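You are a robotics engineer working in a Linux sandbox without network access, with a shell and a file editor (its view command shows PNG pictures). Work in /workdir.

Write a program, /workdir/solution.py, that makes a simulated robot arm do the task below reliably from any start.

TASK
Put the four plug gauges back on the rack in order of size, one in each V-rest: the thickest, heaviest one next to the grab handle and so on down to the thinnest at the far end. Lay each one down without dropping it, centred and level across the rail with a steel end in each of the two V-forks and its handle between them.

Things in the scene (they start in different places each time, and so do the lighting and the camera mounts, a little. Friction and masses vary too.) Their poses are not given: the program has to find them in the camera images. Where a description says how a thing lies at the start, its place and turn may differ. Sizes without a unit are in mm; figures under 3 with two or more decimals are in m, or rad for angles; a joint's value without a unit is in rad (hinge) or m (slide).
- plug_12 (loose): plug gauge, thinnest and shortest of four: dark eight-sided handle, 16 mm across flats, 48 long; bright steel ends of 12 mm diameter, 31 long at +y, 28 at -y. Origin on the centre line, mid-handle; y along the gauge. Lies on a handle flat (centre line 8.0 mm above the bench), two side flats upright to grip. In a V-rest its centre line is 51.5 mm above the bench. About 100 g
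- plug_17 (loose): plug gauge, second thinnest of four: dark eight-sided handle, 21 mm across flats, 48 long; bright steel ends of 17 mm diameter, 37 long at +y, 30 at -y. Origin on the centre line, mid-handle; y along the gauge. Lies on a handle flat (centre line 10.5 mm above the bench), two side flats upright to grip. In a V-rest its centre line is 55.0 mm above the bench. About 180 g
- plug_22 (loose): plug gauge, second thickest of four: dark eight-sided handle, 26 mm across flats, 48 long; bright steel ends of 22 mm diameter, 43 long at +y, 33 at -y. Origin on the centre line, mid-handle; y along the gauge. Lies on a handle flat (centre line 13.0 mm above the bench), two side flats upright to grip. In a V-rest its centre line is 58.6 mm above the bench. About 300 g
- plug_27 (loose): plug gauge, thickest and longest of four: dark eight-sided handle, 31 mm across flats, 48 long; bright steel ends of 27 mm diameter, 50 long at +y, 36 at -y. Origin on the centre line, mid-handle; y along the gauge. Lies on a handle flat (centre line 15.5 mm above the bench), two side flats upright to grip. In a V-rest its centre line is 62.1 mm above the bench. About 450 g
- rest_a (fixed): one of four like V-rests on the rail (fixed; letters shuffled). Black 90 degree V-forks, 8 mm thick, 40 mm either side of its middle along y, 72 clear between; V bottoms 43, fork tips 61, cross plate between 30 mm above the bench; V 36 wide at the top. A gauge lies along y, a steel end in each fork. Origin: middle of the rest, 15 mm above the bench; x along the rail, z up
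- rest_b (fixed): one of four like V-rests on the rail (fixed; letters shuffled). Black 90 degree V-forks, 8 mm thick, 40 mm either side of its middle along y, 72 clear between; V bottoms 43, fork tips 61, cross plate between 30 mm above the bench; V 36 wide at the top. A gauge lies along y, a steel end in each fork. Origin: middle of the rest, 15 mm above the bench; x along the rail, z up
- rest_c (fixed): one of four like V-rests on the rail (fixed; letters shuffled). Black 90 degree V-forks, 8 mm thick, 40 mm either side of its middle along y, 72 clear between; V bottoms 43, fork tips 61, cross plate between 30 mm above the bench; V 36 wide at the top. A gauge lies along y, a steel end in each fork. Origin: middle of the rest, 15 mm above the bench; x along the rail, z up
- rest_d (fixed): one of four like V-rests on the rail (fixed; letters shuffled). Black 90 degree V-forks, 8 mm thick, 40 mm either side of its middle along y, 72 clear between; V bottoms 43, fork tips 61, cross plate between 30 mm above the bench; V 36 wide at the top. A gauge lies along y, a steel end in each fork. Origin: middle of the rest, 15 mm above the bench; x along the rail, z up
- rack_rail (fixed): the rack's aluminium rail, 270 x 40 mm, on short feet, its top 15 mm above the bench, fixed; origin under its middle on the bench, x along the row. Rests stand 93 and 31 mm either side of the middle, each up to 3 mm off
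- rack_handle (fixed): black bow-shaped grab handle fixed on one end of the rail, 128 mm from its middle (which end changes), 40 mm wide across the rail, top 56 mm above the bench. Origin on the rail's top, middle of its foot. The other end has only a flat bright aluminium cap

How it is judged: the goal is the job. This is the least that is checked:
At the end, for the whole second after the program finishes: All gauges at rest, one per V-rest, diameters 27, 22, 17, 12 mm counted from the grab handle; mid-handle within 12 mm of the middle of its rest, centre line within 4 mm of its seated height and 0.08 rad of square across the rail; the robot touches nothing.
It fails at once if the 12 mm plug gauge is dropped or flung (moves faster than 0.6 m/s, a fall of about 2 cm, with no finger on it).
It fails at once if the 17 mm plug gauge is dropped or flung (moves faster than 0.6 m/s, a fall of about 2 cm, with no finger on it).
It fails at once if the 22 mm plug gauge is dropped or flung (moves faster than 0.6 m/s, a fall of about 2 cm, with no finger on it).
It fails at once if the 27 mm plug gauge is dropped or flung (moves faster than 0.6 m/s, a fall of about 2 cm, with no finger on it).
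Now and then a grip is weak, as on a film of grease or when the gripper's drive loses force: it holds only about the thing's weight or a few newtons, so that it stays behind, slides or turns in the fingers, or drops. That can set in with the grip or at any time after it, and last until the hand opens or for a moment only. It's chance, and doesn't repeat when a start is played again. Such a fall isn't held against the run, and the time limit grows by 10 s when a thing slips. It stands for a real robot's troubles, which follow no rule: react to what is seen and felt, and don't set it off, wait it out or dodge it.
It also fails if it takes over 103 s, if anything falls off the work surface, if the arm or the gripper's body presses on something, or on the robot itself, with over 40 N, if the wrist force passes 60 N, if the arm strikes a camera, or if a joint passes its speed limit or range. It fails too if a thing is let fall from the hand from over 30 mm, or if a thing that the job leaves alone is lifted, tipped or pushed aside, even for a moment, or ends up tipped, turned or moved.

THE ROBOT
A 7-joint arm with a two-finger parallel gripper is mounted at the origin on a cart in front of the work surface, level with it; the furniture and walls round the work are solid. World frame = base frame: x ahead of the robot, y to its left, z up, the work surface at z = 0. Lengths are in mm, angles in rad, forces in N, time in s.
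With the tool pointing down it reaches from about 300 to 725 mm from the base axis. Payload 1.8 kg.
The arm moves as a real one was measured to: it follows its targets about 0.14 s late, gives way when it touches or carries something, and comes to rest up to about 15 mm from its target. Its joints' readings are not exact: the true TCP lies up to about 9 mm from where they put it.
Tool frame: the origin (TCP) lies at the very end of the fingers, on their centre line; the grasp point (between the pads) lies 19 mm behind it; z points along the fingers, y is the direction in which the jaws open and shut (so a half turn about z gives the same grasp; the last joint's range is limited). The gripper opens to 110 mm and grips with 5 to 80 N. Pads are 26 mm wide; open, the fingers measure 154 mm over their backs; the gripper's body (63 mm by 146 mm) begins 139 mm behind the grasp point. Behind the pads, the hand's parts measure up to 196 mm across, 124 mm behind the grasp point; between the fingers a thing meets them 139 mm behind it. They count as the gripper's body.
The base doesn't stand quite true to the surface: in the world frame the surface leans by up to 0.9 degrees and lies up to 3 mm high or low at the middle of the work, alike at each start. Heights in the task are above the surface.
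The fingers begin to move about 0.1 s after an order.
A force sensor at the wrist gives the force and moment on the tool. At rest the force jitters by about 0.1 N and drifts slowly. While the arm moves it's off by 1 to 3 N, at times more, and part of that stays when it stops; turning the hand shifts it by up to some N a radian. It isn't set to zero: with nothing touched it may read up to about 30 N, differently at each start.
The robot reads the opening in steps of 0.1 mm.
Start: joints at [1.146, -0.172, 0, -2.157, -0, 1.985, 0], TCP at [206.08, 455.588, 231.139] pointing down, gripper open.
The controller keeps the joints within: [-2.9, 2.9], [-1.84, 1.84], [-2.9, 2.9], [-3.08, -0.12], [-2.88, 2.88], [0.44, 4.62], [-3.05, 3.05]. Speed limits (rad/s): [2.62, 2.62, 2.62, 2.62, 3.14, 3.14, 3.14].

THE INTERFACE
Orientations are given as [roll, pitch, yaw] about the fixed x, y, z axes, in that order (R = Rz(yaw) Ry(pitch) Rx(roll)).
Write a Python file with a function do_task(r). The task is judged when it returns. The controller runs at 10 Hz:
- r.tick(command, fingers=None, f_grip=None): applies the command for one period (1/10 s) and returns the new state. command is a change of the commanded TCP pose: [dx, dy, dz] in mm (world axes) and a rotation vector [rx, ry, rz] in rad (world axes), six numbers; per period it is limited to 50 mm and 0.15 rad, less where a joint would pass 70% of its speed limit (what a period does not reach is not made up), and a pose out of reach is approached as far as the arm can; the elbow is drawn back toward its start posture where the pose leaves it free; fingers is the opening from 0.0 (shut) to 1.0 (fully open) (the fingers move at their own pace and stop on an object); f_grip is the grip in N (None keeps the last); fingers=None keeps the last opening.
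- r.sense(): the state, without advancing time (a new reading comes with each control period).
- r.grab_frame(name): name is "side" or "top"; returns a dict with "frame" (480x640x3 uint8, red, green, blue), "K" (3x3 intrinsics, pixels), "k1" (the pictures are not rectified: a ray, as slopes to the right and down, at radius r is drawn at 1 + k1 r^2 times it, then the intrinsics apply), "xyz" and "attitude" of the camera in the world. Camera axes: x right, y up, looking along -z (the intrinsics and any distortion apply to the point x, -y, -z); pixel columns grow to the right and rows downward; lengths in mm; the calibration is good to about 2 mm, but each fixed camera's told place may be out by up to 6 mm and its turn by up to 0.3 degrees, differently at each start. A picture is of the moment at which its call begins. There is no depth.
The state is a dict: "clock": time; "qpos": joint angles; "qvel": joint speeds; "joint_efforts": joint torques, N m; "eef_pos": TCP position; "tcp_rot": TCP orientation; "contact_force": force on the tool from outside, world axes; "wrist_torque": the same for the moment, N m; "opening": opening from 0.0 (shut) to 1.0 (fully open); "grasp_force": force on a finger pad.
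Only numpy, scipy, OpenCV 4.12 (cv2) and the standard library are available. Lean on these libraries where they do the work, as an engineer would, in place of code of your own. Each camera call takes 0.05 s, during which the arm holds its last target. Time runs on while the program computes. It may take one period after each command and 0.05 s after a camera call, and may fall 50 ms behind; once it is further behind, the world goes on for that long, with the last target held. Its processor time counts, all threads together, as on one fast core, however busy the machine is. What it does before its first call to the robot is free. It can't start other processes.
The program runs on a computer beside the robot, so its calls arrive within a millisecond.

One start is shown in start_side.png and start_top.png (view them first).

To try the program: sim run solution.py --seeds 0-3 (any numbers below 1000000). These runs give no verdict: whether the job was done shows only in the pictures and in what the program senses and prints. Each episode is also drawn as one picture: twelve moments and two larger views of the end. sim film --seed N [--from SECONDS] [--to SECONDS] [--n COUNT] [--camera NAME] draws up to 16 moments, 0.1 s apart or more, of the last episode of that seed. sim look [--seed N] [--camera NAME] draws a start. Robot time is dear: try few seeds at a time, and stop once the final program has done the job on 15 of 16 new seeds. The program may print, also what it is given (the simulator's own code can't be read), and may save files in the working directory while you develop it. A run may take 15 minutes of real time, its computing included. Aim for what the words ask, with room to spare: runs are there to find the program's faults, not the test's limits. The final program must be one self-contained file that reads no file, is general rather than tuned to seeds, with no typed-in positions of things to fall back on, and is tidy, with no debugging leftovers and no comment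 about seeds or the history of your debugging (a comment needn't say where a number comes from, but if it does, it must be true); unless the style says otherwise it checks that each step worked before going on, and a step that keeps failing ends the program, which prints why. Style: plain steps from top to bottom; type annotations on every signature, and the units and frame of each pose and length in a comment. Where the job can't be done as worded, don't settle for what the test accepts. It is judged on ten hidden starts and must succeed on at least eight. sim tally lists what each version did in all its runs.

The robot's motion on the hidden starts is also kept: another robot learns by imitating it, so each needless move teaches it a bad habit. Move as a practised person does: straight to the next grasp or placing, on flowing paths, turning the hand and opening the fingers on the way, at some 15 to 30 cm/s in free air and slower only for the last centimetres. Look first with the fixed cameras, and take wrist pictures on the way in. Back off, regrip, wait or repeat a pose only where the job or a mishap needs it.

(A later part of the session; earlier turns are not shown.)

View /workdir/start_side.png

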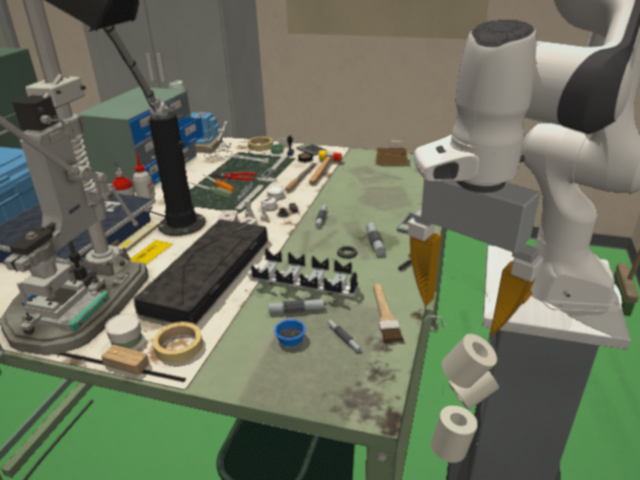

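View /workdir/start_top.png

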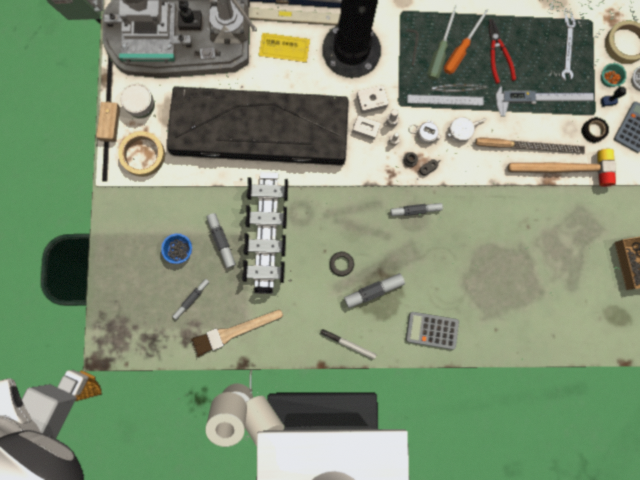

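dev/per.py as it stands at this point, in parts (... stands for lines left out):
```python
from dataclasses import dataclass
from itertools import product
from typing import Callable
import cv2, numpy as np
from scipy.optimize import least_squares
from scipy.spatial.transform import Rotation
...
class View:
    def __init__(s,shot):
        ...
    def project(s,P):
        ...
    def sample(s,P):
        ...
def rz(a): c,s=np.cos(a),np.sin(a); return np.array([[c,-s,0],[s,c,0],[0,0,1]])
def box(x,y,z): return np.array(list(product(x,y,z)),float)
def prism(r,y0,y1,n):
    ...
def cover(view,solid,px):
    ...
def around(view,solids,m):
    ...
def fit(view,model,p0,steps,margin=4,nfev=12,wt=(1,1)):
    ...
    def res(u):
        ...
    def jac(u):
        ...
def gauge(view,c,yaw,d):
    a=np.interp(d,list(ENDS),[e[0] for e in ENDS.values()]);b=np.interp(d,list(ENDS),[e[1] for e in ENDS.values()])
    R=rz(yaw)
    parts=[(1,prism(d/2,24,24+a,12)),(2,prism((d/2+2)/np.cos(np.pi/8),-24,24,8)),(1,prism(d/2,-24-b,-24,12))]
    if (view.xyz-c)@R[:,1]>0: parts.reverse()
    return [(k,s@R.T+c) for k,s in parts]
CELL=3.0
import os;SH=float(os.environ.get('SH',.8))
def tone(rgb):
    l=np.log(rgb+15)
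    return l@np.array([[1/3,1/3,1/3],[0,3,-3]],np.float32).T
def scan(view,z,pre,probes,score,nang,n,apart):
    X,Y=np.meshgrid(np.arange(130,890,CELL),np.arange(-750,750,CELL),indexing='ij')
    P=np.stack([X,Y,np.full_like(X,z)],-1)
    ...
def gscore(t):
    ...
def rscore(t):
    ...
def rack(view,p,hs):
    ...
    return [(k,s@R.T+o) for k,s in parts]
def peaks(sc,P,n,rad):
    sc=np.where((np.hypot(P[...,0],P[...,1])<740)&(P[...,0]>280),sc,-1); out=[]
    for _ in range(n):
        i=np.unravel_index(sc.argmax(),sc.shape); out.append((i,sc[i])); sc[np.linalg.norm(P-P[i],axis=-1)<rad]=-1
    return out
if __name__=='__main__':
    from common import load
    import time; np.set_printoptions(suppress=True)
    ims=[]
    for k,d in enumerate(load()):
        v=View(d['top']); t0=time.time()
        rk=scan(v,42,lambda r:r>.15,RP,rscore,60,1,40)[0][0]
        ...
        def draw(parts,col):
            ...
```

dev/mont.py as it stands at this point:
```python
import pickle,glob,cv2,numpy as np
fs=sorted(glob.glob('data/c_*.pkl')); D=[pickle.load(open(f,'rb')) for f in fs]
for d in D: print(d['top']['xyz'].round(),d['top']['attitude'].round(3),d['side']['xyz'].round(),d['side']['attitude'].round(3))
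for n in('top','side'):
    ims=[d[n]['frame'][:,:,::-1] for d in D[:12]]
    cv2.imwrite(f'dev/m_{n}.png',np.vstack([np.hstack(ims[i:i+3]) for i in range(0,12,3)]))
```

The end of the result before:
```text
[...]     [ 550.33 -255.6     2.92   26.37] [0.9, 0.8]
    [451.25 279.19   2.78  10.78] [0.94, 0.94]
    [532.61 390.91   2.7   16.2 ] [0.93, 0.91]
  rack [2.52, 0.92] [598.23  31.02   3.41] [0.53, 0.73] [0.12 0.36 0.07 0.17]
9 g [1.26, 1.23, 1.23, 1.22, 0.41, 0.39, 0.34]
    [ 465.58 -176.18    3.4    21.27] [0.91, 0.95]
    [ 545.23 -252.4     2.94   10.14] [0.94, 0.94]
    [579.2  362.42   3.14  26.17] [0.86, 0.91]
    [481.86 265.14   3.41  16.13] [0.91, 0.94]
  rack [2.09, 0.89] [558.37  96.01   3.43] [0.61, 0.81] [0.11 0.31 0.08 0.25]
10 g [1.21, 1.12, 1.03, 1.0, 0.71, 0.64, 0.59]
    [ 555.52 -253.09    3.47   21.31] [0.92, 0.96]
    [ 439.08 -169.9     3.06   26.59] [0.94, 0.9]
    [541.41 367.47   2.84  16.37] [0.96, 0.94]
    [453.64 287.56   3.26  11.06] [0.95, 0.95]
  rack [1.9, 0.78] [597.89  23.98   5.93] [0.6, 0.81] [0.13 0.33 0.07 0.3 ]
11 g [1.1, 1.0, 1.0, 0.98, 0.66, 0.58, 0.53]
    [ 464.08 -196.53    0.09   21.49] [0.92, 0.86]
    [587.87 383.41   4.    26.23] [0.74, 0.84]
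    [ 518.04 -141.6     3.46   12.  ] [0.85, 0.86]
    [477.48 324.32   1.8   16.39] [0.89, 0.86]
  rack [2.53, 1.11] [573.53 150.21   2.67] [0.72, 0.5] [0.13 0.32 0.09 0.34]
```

```bash
cd /workdir; python3 - <<'E'
s=open('dev/per.py').read()
s=s[:s.index("if __name__")].replace("import os;SH=float(os.environ.get('SH',.8))","")
s+='''
import pickle,time
def do_task(r):
    log=[];shots=[]
    def snap(tag):
        for n in('side','top'):
            st=r.sense(); shots.append((tag,n,st,r.grab_frame(n)))
    snap('start')
    v=View(shots[1][3])
    rk=scan(v,42,lambda r:r>.15,RP,rscore,60,1,40)[0][0]
    pk=[i for i,s in scan(v,14,lambda r:r<-.2,GP,gscore,36,16,35) if np.any(abs((i[:2]-rk[:2])@rz(rk[2])[:2,:2])>[150,55])][:4]
    mod=lambda p:gauge(v,np.array([p[0],p[1],p[3]/2+2]),p[2],p[3])
    G=sorted([max([fit(v,mod,np.array([*i[:2],i[2]+f,20.]),np.array([1,1,.02,1]),6,wt=(.35,1)) for f in(0,np.pi)],key=lambda r:r[1])[0] for i in pk],key=lambda p:-p[3])
    rk=max([fit(v,lambda p:rack(v,p,1),np.array([*rk[:2],rk[2]+f]),np.array([1,1,.01]),3) for f in(0,np.pi)],key=lambda r:r[1])[0]
    st=r.sense(); cmd=np.array([*st['eef_pos'],st['tcp_rot'][2]])
    def step(c,f=None,g=None,tag=''):
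        nonlocal cmd
        d=c-cmd; s=r.tick([*d[:3],0,0,d[3]],f,g); cmd=c.copy(); log.append((tag,cmd,s)); return s
    def move(p,T,f=None,tag=''):
        a=cmd.copy(); p=np.array(p,float); n=int(T*10)
        for k in range(1,n+1):
            u=k/n; step(a+(p-a)*(u*u*(3-2*u)),f,tag=tag)
    def hold(n,f=None,g=None,tag='hold'):
        for _ in range(n): s=step(cmd,f,g,tag)
        return s
    def near(a): return cmd[3]+(a-cmd[3]+np.pi/2)%np.pi-np.pi/2
    try:
      for k,(g,d,zs) in enumerate(zip(G,(27,22,17,12),(62.1,58.6,55,51.5))):
        if k in(1,2): continue
        y=near(g[2]+np.pi/2)
        move([g[0],g[1],110,y],2.0,.6,'over'); hold(6); snap('over')
        move([g[0],g[1],45,y],.8,tag='down'); s=hold(6); snap('pre')
        for _ in range(8): s=step(cmd+np.array([*(.35*(g[:2]-s['eef_pos'][:2])),0,0]),tag='servo')
        f0=s['contact_force']
        for _ in range(50):
            s=step(cmd+[0,0,-2,0],tag='touch')
            if s['contact_force'][2]-f0[2]>5: break
        hold(3); snap('touch')
        move(cmd+[0,0,7,0],.3,tag='back'); hold(3)
        hold(10,0,40,'close'); snap('grip')
        move(cmd+[0,0,120,0],1,tag='lift'); hold(5); snap('lift')
        p=rk[:2]+rz(rk[2])[:2,0]*(93-62*k); y=near(rk[2]+np.pi/2)
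        move([*p,110,y],1.8,tag='carry'); hold(5); snap('above')
        move([*p,85,y],.5,tag='down'); s=hold(3)
        for _ in range(8): s=step(cmd+np.array([*(.35*(p-s['eef_pos'][:2])),0,0]),tag='servo')
        snap('above2');f0=s['contact_force']
        for _ in range(50):
            s=step(cmd+[0,0,-1.5,0],tag='seat')
            if s['contact_force'][2]-f0[2]>12: break
        hold(4); snap('seat')
        hold(6,(d+14)/110,tag='open'); snap('open')
        move(cmd+[0,0,80,0],.8,tag='up')
      move([300,300,200,1.1],1.5); hold(3); snap('end')
    finally:
      pickle.dump((log,shots,G,rk),open(f'/workdir/data/e_{time.time():.0f}.pkl','wb'))
'''
open('dev/exp1.py','w').write(s)
E
sim run dev/exp1.py --seeds 3; cat > dev/showlog.py <<'E'
import pickle,glob,numpy as np,cv2
np.set_printoptions(suppress=True,precision=1,linewidth=200)
log,shots,G,rk=pickle.load(open(sorted(glob.glob('data/e_*'))[-1],'rb'))
print(G,rk)
for t,c,s in log: print(f"{s['clock']:.1f} {t:6}",c[:3],s['eef_pos']-c[:3],'rot',np.array([(s['tcp_rot'][0])%(2*np.pi)-np.pi,s['tcp_rot'][1],s['tcp_rot'][2]-c[3]])*1000//1,'F',s['contact_force'],f"{s['opening']*110:.1f} {s['grasp_force']:.0f}")
for n,sl in(('top',np.s_[100:400,40:540]),('side',np.s_[100:400,120:620])):
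    ims=[cv2.putText(f['frame'][sl][:,:,::-1].copy(),t,(5,20),0,.7,(0,0,255),2) for t,m,s,f in shots if m==n]
    cv2.imwrite(f'dev/m_{n}.png',np.vstack([np.hstack(ims[i:i+4]) for i in range(0,len(ims)-3,4)]))
E
python3 dev/showlog.py > dev/log.txt; head -175 dev/log.txt
```

View /workdir/dev/m_top.png

View /workdir/dev/m_side.png

```text
seed 3: ran (45.49 s, 0.29 s of it while the program computed)
  peaks (forces smoothed over 0.04 s; joint_speed as a share of its limit): {'wrist_N': 13.31, 'joint_speed': 0.69}
seed 3 drawn, picture: /workdir/pics/film_13_3.png
1 run
[array([ 619.3, -217.9,    3.8,   26.3]), array([392.6, 275.3,   5.6,  21.6]), array([ 478.3, -199.1,    3.9,   16. ]), array([499. , 454.2,   3.8,  10.8])] [555.5  68.4   0.1]
0.5 over   [209.6 450.7 230.1] [-2.8  4.8  0.9] rot [ 0.  0. -9.] F [ 1.8 -0.2  0.5] 110.0 0
0.6 over   [218.1 436.7 227.6] [-9.8 17.2  2.5] rot [  1.   1. -30.] F [0.9 1.4 0.8] 84.2 0
0.7 over   [231.7 414.7 223.6] [-18.1  32.6   2.9] rot [  3.   9. -48.] F [1.1 1.9 0.9] 68.2 0
0.8 over   [249.5 385.5 218.4] [-24.   46.9   2.6] rot [  7.  18. -65.] F [-0.2  2.6 -1.6] 66.3 0
0.9 over   [271.1 350.4 212.1] [-25.7  57.5   3. ] rot [  7.  24. -82.] F [ 1.2  5.1 -0.6] 66.1 0
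1.0 over   [295.7 310.1 204.8] [-25.1  63.8   4.6] rot [  7.  27. -97.] F [ 1.9  2.6 -0.2] 66.1 0
1.1 over   [322.9 265.8 196.9] [-24.4  66.8   6.9] rot [   8.   28. -110.] F [ 3.7  0.5 -1.8] 66.1 0
1.2 over   [351.9 218.5 188.4] [-25.7  68.6   9.3] rot [  10.   25. -121.] F [ 3.  -1.  -0.9] 66.1 0
1.3 over   [382.1 169.2 179.5] [-30.3  71.8  11.5] rot [  12.   20. -129.] F [ 2.4 -0.2  0.3] 66.1 0
1.4 over   [412.9 118.9 170.5] [-37.5  77.5  13.2] rot [  14.   13. -133.] F [ 0.4 -0.5  2. ] 66.1 0
1.5 over   [443.8  68.5 161.4] [-46.3  85.5  15.2] rot [  13.    3. -133.] F [ 3.3  0.7 -2.4] 66.1 0
1.6 over   [474.   19.2 152.6] [-56.5  95.1  18. ] rot [   6.  -14. -130.] F [ 1.3 -2.4  2.8] 66.1 0
1.7 over   [503.  -28.1 144.1] [-66.4 103.1  19.4] rot [  -5.  -28. -123.] F [4.6 1.6 2.4] 66.1 0
1.8 over   [530.1 -72.4 136.1] [-72.8 106.2  20.5] rot [ -16.  -31. -114.] F [ 2.9 -1.7  0.9] 66.1 0
1.9 over   [ 554.8 -112.6  128.9] [-76.2 108.2  21.5] rot [ -27.  -43. -106.] F [ 3.  -1.3 -3.3] 66.1 0
2.0 over   [ 576.3 -147.8  122.6] [-75.4 105.8  22.2] rot [ -39.  -50. -100.] F [ 1.9  0.8 -0. ] 66.1 0
2.1 over   [ 594.2 -177.   117.3] [-69.7  97.3  23.7] rot [-47. -40. -91.] F [ 1.4 -1.4  1. ] 66.1 0
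2.2 over   [ 607.7 -199.   113.4] [-59.6  84.   24.5] rot [-47. -14. -77.] F [ 1.9 -0.8 -0.9] 66.1 0
2.3 over   [ 616.3 -213.   110.9] [-50.2  69.7  21.7] rot [-32.   6. -58.] F [ 4.4 -1.3  1. ] 66.1 0
2.4 over   [ 619.3 -217.9  110. ] [-41.5  55.5  15.2] rot [-12.  16. -36.] F [ 1.4 -1.2  2.4] 66.1 0
2.5 hold   [ 619.3 -217.9  110. ] [-35.3  45.    7.8] rot [  6.  19. -20.] F [ 1.9 -2.1 -0.9] 66.1 0
2.6 hold   [ 619.3 -217.9  110. ] [-32.2  42.9   2.9] rot [ 12.  16. -15.] F [ 2.8 -0.7 -1.5] 66.1 0
2.7 hold   [ 619.3 -217.9  110. ] [-30.2  45.4   1.2] rot [  8.  11. -12.] F [ 2.5 -0.2 -0.9] 66.1 0
2.8 hold   [ 619.3 -217.9  110. ] [-28.1  47.5   0.5] rot [  3.   8. -10.] F [ 2.1 -0.4  0.2] 66.1 0
2.9 hold   [ 619.3 -217.9  110. ] [-26.7  48.1  -0.1] rot [ 1.  6. -7.] F [ 1.7 -0.   0.1] 66.1 0
3.0 hold   [ 619.3 -217.9  110. ] [-26.1  47.6  -0.9] rot [ 1.  4. -2.] F [1.9 0.  0. ] 66.1 0
3.2 down   [ 619.3 -217.9  107.2] [-25.9  46.6   0.6] rot [1. 2. 3.] F [ 1.8 -0.1  0.1] 66.1 0
3.3 down   [ 619.3 -217.9   99.8] [-26.4  47.1   6.8] rot [ 2. -1.  5.] F [ 1.9 -0.3  0.2] 66.1 0
3.4 down   [ 619.3 -217.9   89.4] [-26.7  48.4  14.9] rot [ 0. -6.  8.] F [ 1.4 -0.6  0.3] 66.1 0
3.5 down   [ 619.3 -217.9   77.5] [-26.1  49.7  23.1] rot [-4. -7. 10.] F [ 2.  -0.2  1.2] 66.1 0
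3.6 down   [ 619.3 -217.9   65.6] [-26.1  50.3  27.5] rot [-8. -7.  9.] F [1.7 0.2 1.4] 66.1 0
3.7 down   [ 619.3 -217.9   55.2] [-26.8  50.3  27. ] rot [-8. -7.  9.] F [2.4 0.4 0.9] 66.1 0
3.8 down   [ 619.3 -217.9   47.8] [-27.7  50.   22.1] rot [-5. -7.  9.] F [2.4 1.  0. ] 66.1 0
3.9 down   [ 619.3 -217.9   45. ] [-28.3  50.   14.2] rot [-3. -8.  9.] F [ 1.7  0.3 -0.5] 66.1 0
4.0 hold   [ 619.3 -217.9   45. ] [-28.4  50.1   7.4] rot [ -1. -10.  11.] F [ 2.4 -0.3 -0.4] 66.1 0
4.1 hold   [ 619.3 -217.9   45. ] [-28.5  50.    4.8] rot [  0. -10.  11.] F [1.7 0.3 0.3] 66.1 0
4.2 hold   [ 619.3 -217.9   45. ] [-28.3  49.5   3.9] rot [  0. -10.  11.] F [2.1 0.3 0.1] 66.1 0
4.3 hold   [ 619.3 -217.9   45. ] [-28.3  49.    3. ] rot [ 1. -9. 11.] F [ 2.4 -0.   0.3] 66.1 0
4.4 hold   [ 619.3 -217.9   45. ] [-28.3  48.8   2.2] rot [ 1. -9. 11.] F [ 1.7 -0.2  0.5] 66.1 0
4.5 hold   [ 619.3 -217.9   45. ] [-28.3  48.7   1.3] rot [  2. -10.  11.] F [1.8 0.2 0.5] 66.1 0
4.7 servo  [ 629.2 -234.9   45. ] [-37.8  65.1   0.7] rot [  1. -10.  10.] F [ 1.7  1.3 -0.2] 66.1 0
4.8 servo  [ 638.9 -251.7   45. ] [-43.5  75.7   3.9] rot [-5. -4.  3.] F [ 1.6  1.2 -0.9] 66.1 0
4.9 servo  [ 647.3 -266.4   45. ] [-45.3  77.4   8.5] rot [-10.   0.  -7.] F [ 1.7  2.6 -0.2] 66.1 0
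5.0 servo  [ 653.3 -276.5   45. ] [-44.   70.9  11.8] rot [-11.   4. -12.] F [ 1.2 -0.3  0.3] 66.1 0
5.1 servo  [ 656.8 -280.8   45. ] [-40.8  60.2  12.3] rot [-11.   6. -16.] F [ 2.  -2.   0.6] 66.1 0
5.2 servo  [ 657.9 -279.8   45. ] [-36.6  49.8  10.4] rot [-10.   6. -18.] F [ 2.1 -1.1  0.9] 66.1 0
5.3 servo  [ 657.2 -275.6   45. ] [-32.2  43.    7.6] rot [ -8.   6. -16.] F [ 2.5 -1.1 -0.5] 66.1 0
5.4 servo  [ 655.2 -270.4   45. ] [-28.4  41.2   5.3] rot [-7.  4. -7.] F [ 1.6 -0.3 -0. ] 66.1 0
5.5 touch  [ 655.2 -270.4   43. ] [-27.   46.6   6.5] rot [-7.  2.  4.] F [ 2.3  0.  -0.6] 66.1 0
5.6 touch  [ 655.2 -270.4   41. ] [-26.1  50.4   7.9] rot [-7.  0. 10.] F [ 2.   0.4 -0.1] 66.1 0
5.7 touch  [ 655.2 -270.4   39. ] [-26.   51.7   9.3] rot [-7. -1. 12.] F [1.9 0.3 0.3] 66.1 0
5.8 touch  [ 655.2 -270.4   37. ] [-26.5  51.2  10.6] rot [-6. -2. 13.] F [1.9 0.  0.1] 66.1 0
5.9 touch  [ 655.2 -270.4   35. ] [-27.5  50.4  11.5] rot [-6. -4. 12.] F [1.6 0.5 0.2] 66.1 0
6.0 touch  [ 655.2 -270.4   33. ] [-28.4  50.   11.8] rot [-5. -7. 12.] F [1.5 0.2 0.3] 66.1 0
6.1 touch  [ 655.2 -270.4   31. ] [-29.   50.   11.8] rot [-4. -9. 12.] F [ 1.8 -0.1  0.3] 66.1 0
6.2 touch  [ 655.2 -270.4   29. ] [-28.9  50.1  11.8] rot [-3. -9. 12.] F [ 2.1 -0.2  0.5] 66.1 0
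6.3 touch  [ 655.2 -270.4   27. ] [-28.7  50.3  11.6] rot [-3. -9. 12.] F [1.7 0.4 0.3] 66.1 0
6.4 touch  [ 655.2 -270.4   25. ] [-28.5  50.3  11.6] rot [-3. -9. 12.] F [ 2.   0.3 -0.2] 66.1 0
6.5 touch  [ 655.2 -270.4   23. ] [-28.3  50.3  11.6] rot [-3. -9. 12.] F [ 1.9 -0.1  0.3] 66.1 0
6.6 touch  [ 655.2 -270.4   21. ] [-28.2  50.2  11.6] rot [-3. -9. 12.] F [2.1 0.2 0.8] 66.1 0
6.7 touch  [ 655.2 -270.4   19. ] [-28.   50.   11.7] rot [-3. -9. 12.] F [1.8 0.6 0. ] 66.1 0
6.8 touch  [ 655.2 -270.4   17. ] [-27.9  49.9  11.7] rot [-3. -9. 12.] F [ 2.1  0.2 -0.1] 66.1 0
6.9 touch  [ 655.2 -270.4   15. ] [-27.7  49.8  11.8] rot [-3. -9. 12.] F [ 2.  -0.2 -0.3] 66.1 0
7.0 touch  [ 655.2 -270.4   13. ] [-27.6  49.8  11.8] rot [-3. -9. 12.] F [ 2.5 -0.1 -0.1] 66.1 0
7.1 touch  [ 655.2 -270.4   11. ] [-27.5  49.7  11.8] rot [-2. -9. 12.] F [ 2.5 -0.1  0.4] 66.1 0
7.2 touch  [ 655.2 -270.4    9. ] [-27.4  49.7  11.8] rot [-2. -9. 12.] F [ 1.8 -0.2  0.1] 66.1 0
7.3 touch  [ 655.2 -270.4    7. ] [-27.4  49.6  11.8] rot [-2. -9. 12.] F [ 1.6 -0.3 -0. ] 66.1 0
7.4 touch  [ 655.2 -270.4    5. ] [-27.4  49.6  11.8] rot [-2. -9. 12.] F [ 1.7 -0.1 -0. ] 66.1 0
7.5 touch  [ 655.2 -270.4    3. ] [-27.4  49.6  11.8] rot [-2. -9. 12.] F [ 2.1 -0.1  0.3] 66.1 0
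7.6 touch  [ 655.2 -270.4    1. ] [-27.4  49.6  11.8] rot [-2. -9. 12.] F [ 1.8 -0.2  0.2] 66.1 0
7.7 touch  [ 655.2 -270.4   -1. ] [-27.4  49.6  11.8] rot [-2. -9. 12.] F [ 1.6 -0.2  0.1] 66.1 0
7.8 touch  [ 655.2 -270.4   -3. ] [-27.3  49.5  12.1] rot [-2. -9. 12.] F [0.6 0.  4.3] 66.1 2
7.9 touch  [ 655.2 -270.4   -5. ] [-27.3  49.5  14. ] rot [-3. -9. 12.] F [0.3 0.5 5.4] 65.9 3
8.0 hold   [ 655.2 -270.4   -5. ] [-27.3  49.5  13.9] rot [-3. -9. 12.] F [0.3 0.5 6.1] 65.9 3
8.1 hold   [ 655.2 -270.4   -5. ] [-27.3  49.5  13.9] rot [-3. -9. 12.] F [0.2 0.6 6.9] 65.9 3
8.2 hold   [ 655.2 -270.4   -5. ] [-27.3  49.5  13.8] rot [-3. -9. 12.] F [-0.1  0.3  7.4] 65.9 4
8.4 back   [ 655.2 -270.4   -3.2] [-27.3  49.5  12. ] rot [-3. -9. 12.] F [-0.1  0.4  7.1] 65.9 3
8.5 back   [ 655.2 -270.4    0.2] [-27.3  49.5   8.8] rot [-3. -9. 12.] F [-0.1  0.6  5.5] 65.9 3
8.6 back   [ 655.2 -270.4    2. ] [-27.2  49.4   7.1] rot [-3. -9. 13.] F [0.1 0.6 4.5] 65.9 2
8.7 hold   [ 655.2 -270.4    2. ] [-27.2  49.4   7.1] rot [-2. -8. 13.] F [0.2 0.7 4.2] 65.9 2
8.8 hold   [ 655.2 -270.4    2. ] [-27.2  49.4   7.1] rot [-2. -8. 13.] F [0.4 0.7 4.2] 65.9 2
8.9 hold   [ 655.2 -270.4    2. ] [-27.2  49.4   7.1] rot [-2. -9. 13.] F [0.4 0.7 4.1] 65.9 2
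9.0 close  [ 655.2 -270.4    2. ] [-27.2  49.4   7.1] rot [-2. -9. 13.] F [0.5 0.7 4.1] 65.9 2
9.1 close  [ 655.2 -270.4    2. ] [-25.7  50.1   7.4] rot [-5. -6. 12.] F [2.5 0.5 1.5] 40.2 1
9.2 close  [ 655.2 -270.4    2. ] [-25.5  50.3   7.4] rot [-5. -5. 13.] F [1.4 0.3 3.2] 28.5 40
9.3 close  [ 655.2 -270.4    2. ] [-25.5  50.3   7.4] rot [-5. -6. 13.] F [1.2 0.6 3.9] 28.5 40
9.4 close  [ 655.2 -270.4    2. ] [-25.5  50.3   7.4] rot [-5. -6. 13.] F [1.2 0.7 3.9] 28.5 40
9.5 close  [ 655.2 -270.4    2. ] [-25.5  50.3   7.3] rot [-5. -6. 13.] F [1.3 0.6 3.8] 28.5 40
9.6 close  [ 655.2 -270.4    2. ] [-25.5  50.3   7.3] rot [-5. -6. 13.] F [1.3 0.5 4.1] 28.5 40
9.7 close  [ 655.2 -270.4    2. ] [-25.5  50.3   7.3] rot [-5. -6. 13.] F [1.5 0.6 3.8] 28.5 40
9.8 close  [ 655.2 -270.4    2. ] [-25.5  50.3   7.3] rot [-5. -6. 13.] F [1.6 0.6 3.9] 28.5 40
9.9 close  [ 655.2 -270.4    2. ] [-25.5  50.3   7.3] rot [-5. -6. 13.] F [1.6 0.4 3.9] 28.5 40
10.1 lift   [ 655.2 -270.4    5.4] [-25.5  50.3   4. ] rot [-6. -6. 13.] F [2.  0.3 2.6] 28.5 40
10.2 lift   [ 655.2 -270.4   14.5] [-25.4  50.3  -5. ] rot [-6. -6. 12.] F [ 2.5  0.3 -1.3] 28.5 40
10.3 lift   [ 655.2 -270.4   27.9] [-25.4  50.1 -17.9] rot [-5. -5. 12.] F [ 2.1 -0.5 -4.1] 28.5 40
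10.4 lift   [ 655.2 -270.4   44.2] [-26.5  49.8 -30.4] rot [-2. -7. 12.] F [ 1.7  1.  -5.7] 28.5 40
10.5 lift   [ 655.2 -270.4   62. ] [-27.1  49.5 -37.6] rot [ -1. -10.  12.] F [ 0.  -0.  -4.8] 28.5 40
10.6 lift   [ 655.2 -270.4   79.8] [-26.5  49.3 -38.2] rot [ -1. -11.  12.] F [ 1.5 -0.7 -5. ] 28.5 40
10.7 lift   [ 655.2 -270.4   96.1] [-25.6  49.3 -33.8] rot [ -3. -10.  13.] F [ 1.8  0.1 -3.7] 28.5 40
10.8 lift   [ 655.2 -270.4  109.5] [-25.2  49.5 -26.8] rot [-5. -9. 13.] F [ 0.8  0.7 -4. ] 28.5 40
10.9 lift   [ 655.2 -270.4  118.6] [-25.4  49.7 -18.6] rot [-6. -7. 13.] F [ 1.8 -0.1 -3.9] 28.5 40
11.0 lift   [ 655.2 -270.4  122. ] [-25.7  49.9  -9.8] rot [-7. -6. 13.] F [ 2.4 -0.2 -2.6] 28.5 40
11.1 hold   [ 655.2 -270.4  122. ] [-25.9  50.   -3.6] rot [-8. -6. 13.] F [ 1.7 -0.  -3.2] 28.5 40
11.2 hold   [ 655.2 -270.4  122. ] [-26.2  50.   -2.8] rot [-8. -6. 13.] F [ 2.2  0.4 -4.3] 28.5 40
11.3 hold   [ 655.2 -270.4  122. ] [-26.7  50.1  -2.9] rot [-7. -7. 13.] F [ 1.7  0.1 -4.1] 28.5 40
11.4 hold   [ 655.2 -270.4  122. ] [-26.9  50.1  -3. ] rot [-6. -7. 13.] F [ 1.8 -0.2 -3.7] 28.5 40
11.5 hold   [ 655.2 -270.4  122. ] [-26.9  50.2  -3. ] rot [-6. -8. 13.] F [ 1.9 -0.3 -3.8] 28.5 40
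11.7 carry  [ 655.1 -267.3  121.9] [-26.8  47.3  -2.9] rot [-6. -8. 17.] F [ 1.9 -0.  -4. ] 28.5 40
11.8 carry  [ 655.  -258.5  121.6] [-26.1  39.9  -2.6] rot [-7. -8. 27.] F [ 1.1 -0.6 -4. ] 28.5 40
11.9 carry  [ 654.7 -244.8  121.1] [-24.5  30.7  -2.4] rot [ -8. -10.  37.] F [ 2.9 -0.9 -3.3] 28.5 40
12.0 carry  [ 654.3 -226.7  120.5] [-22.7  22.1  -3.2] rot [ -8. -14.  46.] F [ 2.3 -0.6 -4.5] 28.5 40
12.1 carry  [ 653.9 -205.1  119.7] [-21.6  15.7  -4.6] rot [ -5. -21.  54.] F [ 2.4 -1.4 -4.1] 28.5 40
12.2 carry  [ 653.4 -180.6  118.9] [-20.3  12.2  -5.6] rot [ -2. -24.  62.] F [ 1.7 -2.2 -3.1] 28.5 40
12.3 carry  [ 652.8 -154.   118. ] [-19.   11.2  -5.8] rot [  0. -26.  69.] F [ 1.  -0.3 -2.1] 28.5 40
12.4 carry  [ 652.3 -125.9  117. ] [-18.4  11.6  -5.3] rot [  2. -26.  74.] F [ 2.1  1.5 -3.4] 28.5 40
12.5 carry  [651.7 -97.1 116. ] [-18.7  12.5  -4.6] rot [  4. -26.  78.] F [ 3.7 -0.7 -3.5] 28.5 40
12.6 carry  [651.1 -68.4 115. ] [-19.7  13.7  -4.1] rot [  7. -26.  79.] F [ 1.3  0.6 -4.8] 28.5 40
12.7 carry  [650.5 -40.3 114. ] [-21.   15.2  -3.7] rot [  9. -26.  79.] F [ 2.4  1.3 -3. ] 28.5 40
12.8 carry  [650.  -13.7 113.1] [-22.3  17.2  -3.7] rot [ 12. -25.  77.] F [ 2.7  0.2 -3.4] 28.5 40
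12.9 carry  [649.5  10.8 112.3] [-23.7  20.   -3.8] rot [ 14. -24.  73.] F [ 4.1 -0.  -4.7] 28.5 40
13.0 carry  [649.1  32.4 111.5] [-25.2  23.6  -3.7] rot [ 16. -22.  68.] F [ 3.   1.  -3.4] 28.5 40
13.1 carry  [648.7  50.5 110.9] [-27.   27.9  -3. ] rot [ 17. -21.  60.] F [ 1.5  1.  -3.5] 28.5 40
13.2 carry  [648.4  64.3 110.4] [-29.2  33.   -2.4] rot [ 17. -20.  52.] F [ 2.2  1.1 -4.7] 28.5 40
13.3 carry  [648.2  73.1 110.1] [-31.4  38.9  -2. ] rot [ 18. -18.  41.] F [ 0.6 -0.6 -3.6] 28.5 40
13.4 carry  [648.2  76.1 110. ] [-33.1  45.6  -1.9] rot [ 18. -17.  29.] F [ 1.6  0.6 -3.4] 28.5 40
13.5 hold   [648.2  76.1 110. ] [-34.1  50.3  -1.9] rot [ 19. -17.  19.] F [ 2.7  1.3 -3.9] 28.5 40
13.6 hold   [648.2  76.1 110. ] [-34.2  50.9  -1.9] rot [ 19. -17.  15.] F [ 2.1  0.  -4.5] 28.5 40
13.7 hold   [648.2  76.1 110. ] [-33.9  49.6  -2. ] rot [ 19. -16.  13.] F [ 1.7 -0.2 -3.6] 28.5 40
13.8 hold   [648.2  76.1 110. ] [-33.7  48.2  -2. ] rot [ 19. -16.  11.] F [ 1.8 -0.4 -3.1] 28.5 40
13.9 hold   [648.2  76.1 110. ] [-33.5  47.4  -2. ] rot [ 19. -15.  10.] F [ 2.  -0.3 -3.8] 28.5 40
14.1 down   [648.2  76.1 107.4] [-33.3  46.9   0.6] rot [ 18. -15.   9.] F [ 1.7  0.2 -3.7] 28.5 40
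14.2 down   [648.2  76.1 101.2] [-33.   46.9   6.6] rot [ 17. -15.   9.] F [ 1.9  0.1 -3.4] 28.5 40
14.3 down   [648.2  76.1  93.8] [-32.  47.  12.] rot [ 15. -15.   9.] F [ 2.4  0.4 -3.1] 28.5 40
14.4 down   [648.2  76.1  87.6] [-31.4  47.1  13. ] rot [ 14. -14.   9.] F [ 1.9 -0.  -2.7] 28.5 40
14.5 down   [648.2  76.1  85. ] [-31.5  47.1   8.4] rot [ 15. -14.   9.] F [ 2.6  0.5 -4. ] 28.5 40
14.6 hold   [648.2  76.1  85. ] [-32.   46.9   2.1] rot [ 17. -14.   9.] F [ 2.1 -0.4 -4.3] 28.5 40
14.7 hold   [648.2  76.1  85. ] [-32.2  46.8  -1.2] rot [ 19. -13.   9.] F [ 1.9 -0.  -4.5] 28.5 40
14.8 hold   [648.2  76.1  85. ] [-32.1  46.7  -1.8] rot [ 19. -12.   9.] F [ 1.8  0.2 -3.5] 28.5 40
14.9 servo  [659.4  59.8  85. ] [-42.8  61.9  -1.7] rot [ 18. -12.   7.] F [ 1.5  1.4 -3.4] 28.5 40
15.0 servo  [670.5  43.9  85. ] [-51.1  70.5  -1.2] rot [16. -8. -2.] F [ 0.8  1.4 -4.4] 28.5 40
15.1 servo  [680.5  30.5  85. ] [-53.3  70.4  -0. ] rot [ 9. -2. -7.] F [ 0.9  0.1 -3.3] 28.5 40
15.2 servo  [687.9  21.8  85. ] [-50.2  63.1   1. ] rot [ 3.  2. -9.] F [ 2.8  0.  -2.8] 28.5 40
15.3 servo  [691.5  18.7  85. ] [-44.3  52.    0.9] rot [  0.   5. -12.] F [ 1.2 -2.2 -3.3] 28.5 40
15.4 servo  [691.9  20.6  85. ] [-37.8  41.7  -0.1] rot [ -1.   6. -14.] F [ 3.5 -0.7 -4. ] 28.5 40
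15.5 servo  [689.8  25.5  85. ] [-32.2  35.8  -1.5] rot [  0.   6. -14.] F [ 2.8 -0.7 -3.7] 28.5 40
15.6 servo  [686.5  30.7  85. ] [-28.6  34.   -2.7] rot [  1.   4. -10.] F [ 1.9 -0.6 -4.7] 28.5 40
15.8 seat   [686.5  30.7  83.5] [-30.1  43.1  -1.4] rot [2. 1. 3.] F [ 2.4  0.6 -4.2] 28.5 40
15.9 seat   [686.5  30.7  82. ] [-30.2  44.4   0.1] rot [2. 1. 5.] F [ 2.2  0.  -3.8] 28.5 40
16.0 seat   [686.5  30.7  80.5] [-30.3  44.5   1.4] rot [2. 1. 5.] F [ 2.1 -0.1 -3.9] 28.5 40
16.1 seat   [686.5  30.7  79. ] [-30.5  44.4   2.3] rot [3. 1. 5.] F [ 1.5  0.1 -4.1] 28.5 40
16.2 seat   [686.5  30.7  77.5] [-31.   44.4   2.5] rot [5. 1. 5.] F [ 2.1 -0.3 -3.7] 28.5 40
16.3 seat   [686.5  30.7  76. ] [-31.6  44.3   2.5] rot [8. 1. 5.] F [ 2.  -0.2 -3.1] 28.5 40
16.4 seat   [686.5  30.7  74.5] [-32.2  44.3   2.4] rot [10.  1.  5.] F [ 1.7 -0.5 -3.4] 28.5 40
16.5 seat   [686.5  30.7  73. ] [-32.8  44.2   2.4] rot [12.  1.  5.] F [ 1.9 -0.2 -3.9] 28.5 40
16.6 seat   [686.5  30.7  71.5] [-33.3  44.2   2.5] rot [14.  1.  5.] F [ 1.8  0.2 -3.6] 28.5 40
16.7 seat   [686.5  30.7  70. ] [-33.3  44.2   2.7] rot [15.  1.  5.] F [ 1.8 -0.4 -3.7] 28.5 40
16.8 seat   [686.5  30.7  68.5] [-33.1  44.2   2.8] rot [15.  1.  5.] F [ 2.   0.3 -3.7] 28.5 40
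16.9 seat   [686.5  30.7  67. ] [-32.8  44.2   2.9] rot [15.  1.  5.] F [ 1.6  0.4 -4. ] 28.5 40
17.0 seat   [686.5  30.7  65.5] [-32.6  44.3   3. ] rot [15.  1.  5.] F [ 2.1 -0.1 -3.5] 28.5 40
17.1 seat   [686.5  30.7  64. ] [-32.4  44.3   3. ] rot [15.  1.  5.] F [ 2.2  0.5 -3.2] 28.5 40
17.2 seat   [686.5  30.7  62.5] [-32.2  44.3   3. ] rot [15.  1.  5.] F [ 2.5  0.3 -3.6] 28.5 40
17.3 seat   [686.5  30.7  61. ] [-31.9  44.4   3.1] rot [15.  1.  5.] F [ 2.4 -0.1 -4. ] 28.5 40
17.4 seat   [686.5  30.7  59.5] [-31.7  44.4   3.1] rot [15.  1.  5.] F [ 2.  -0.2 -3.7] 28.5 40
17.5 seat   [686.5  30.7  58. ] [-31.5  44.4   3.2] rot [15.  1.  5.] F [ 2.1  0.2 -4.1] 28.5 40
17.6 seat   [686.5  30.7  56.5] [-31.3  44.5   3.3] rot [14.  1.  5.] F [ 2.1  0.3 -3.9] 28.5 40
17.7 seat   [686.5  30.7  55. ] [-31.6  44.5   3.6] rot [15.  1.  5.] F [ 1.  -0.2 -1.3] 28.5 40
17.8 seat   [686.5  30.7  53.5] [-32.   44.4   4.7] rot [16.  1.  5.] F [ 1.1  0.4 -1.6] 28.5 40
17.9 seat   [686.5  30.7  52. ] [-32.5  44.3   5.8] rot [17.  1.  5.] F [ 0.8  0.  -1.8] 28.5 40
18.0 seat   [686.5  30.7  50.5] [-33.1  44.3   6.5] rot [18.  1.  5.] F [ 0.8  0.1 -1.3] 28.5 40
18.1 seat   [686.5  30.7  49. ] [-33.8  44.2   7.2] rot [19.  1.  5.] F [ 0.1  0.  -0.4] 28.5 40
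18.2 seat   [686.5  30.7  47.5] [-33.8  44.2   8.2] rot [19.  1.  5.] F [ 0.9 -1.2  0.2] 28.5 40
18.3 seat   [686.5  30.7  46. ] [-33.8  44.1   9.5] rot [18.  1.  5.] F [ 0.7 -0.6  0.9] 28.5 40
18.4 seat   [686.5  30.7  44.5] [-33.8  44.1  10.9] rot [18.  1.  5.] F [ 0.  -1.1  2.3] 28.5 40
18.5 seat   [686.5  30.7  43. ] [-33.8  44.1  12.3] rot [18.  1.  5.] F [-0.1 -1.2  3.1] 28.5 40
```

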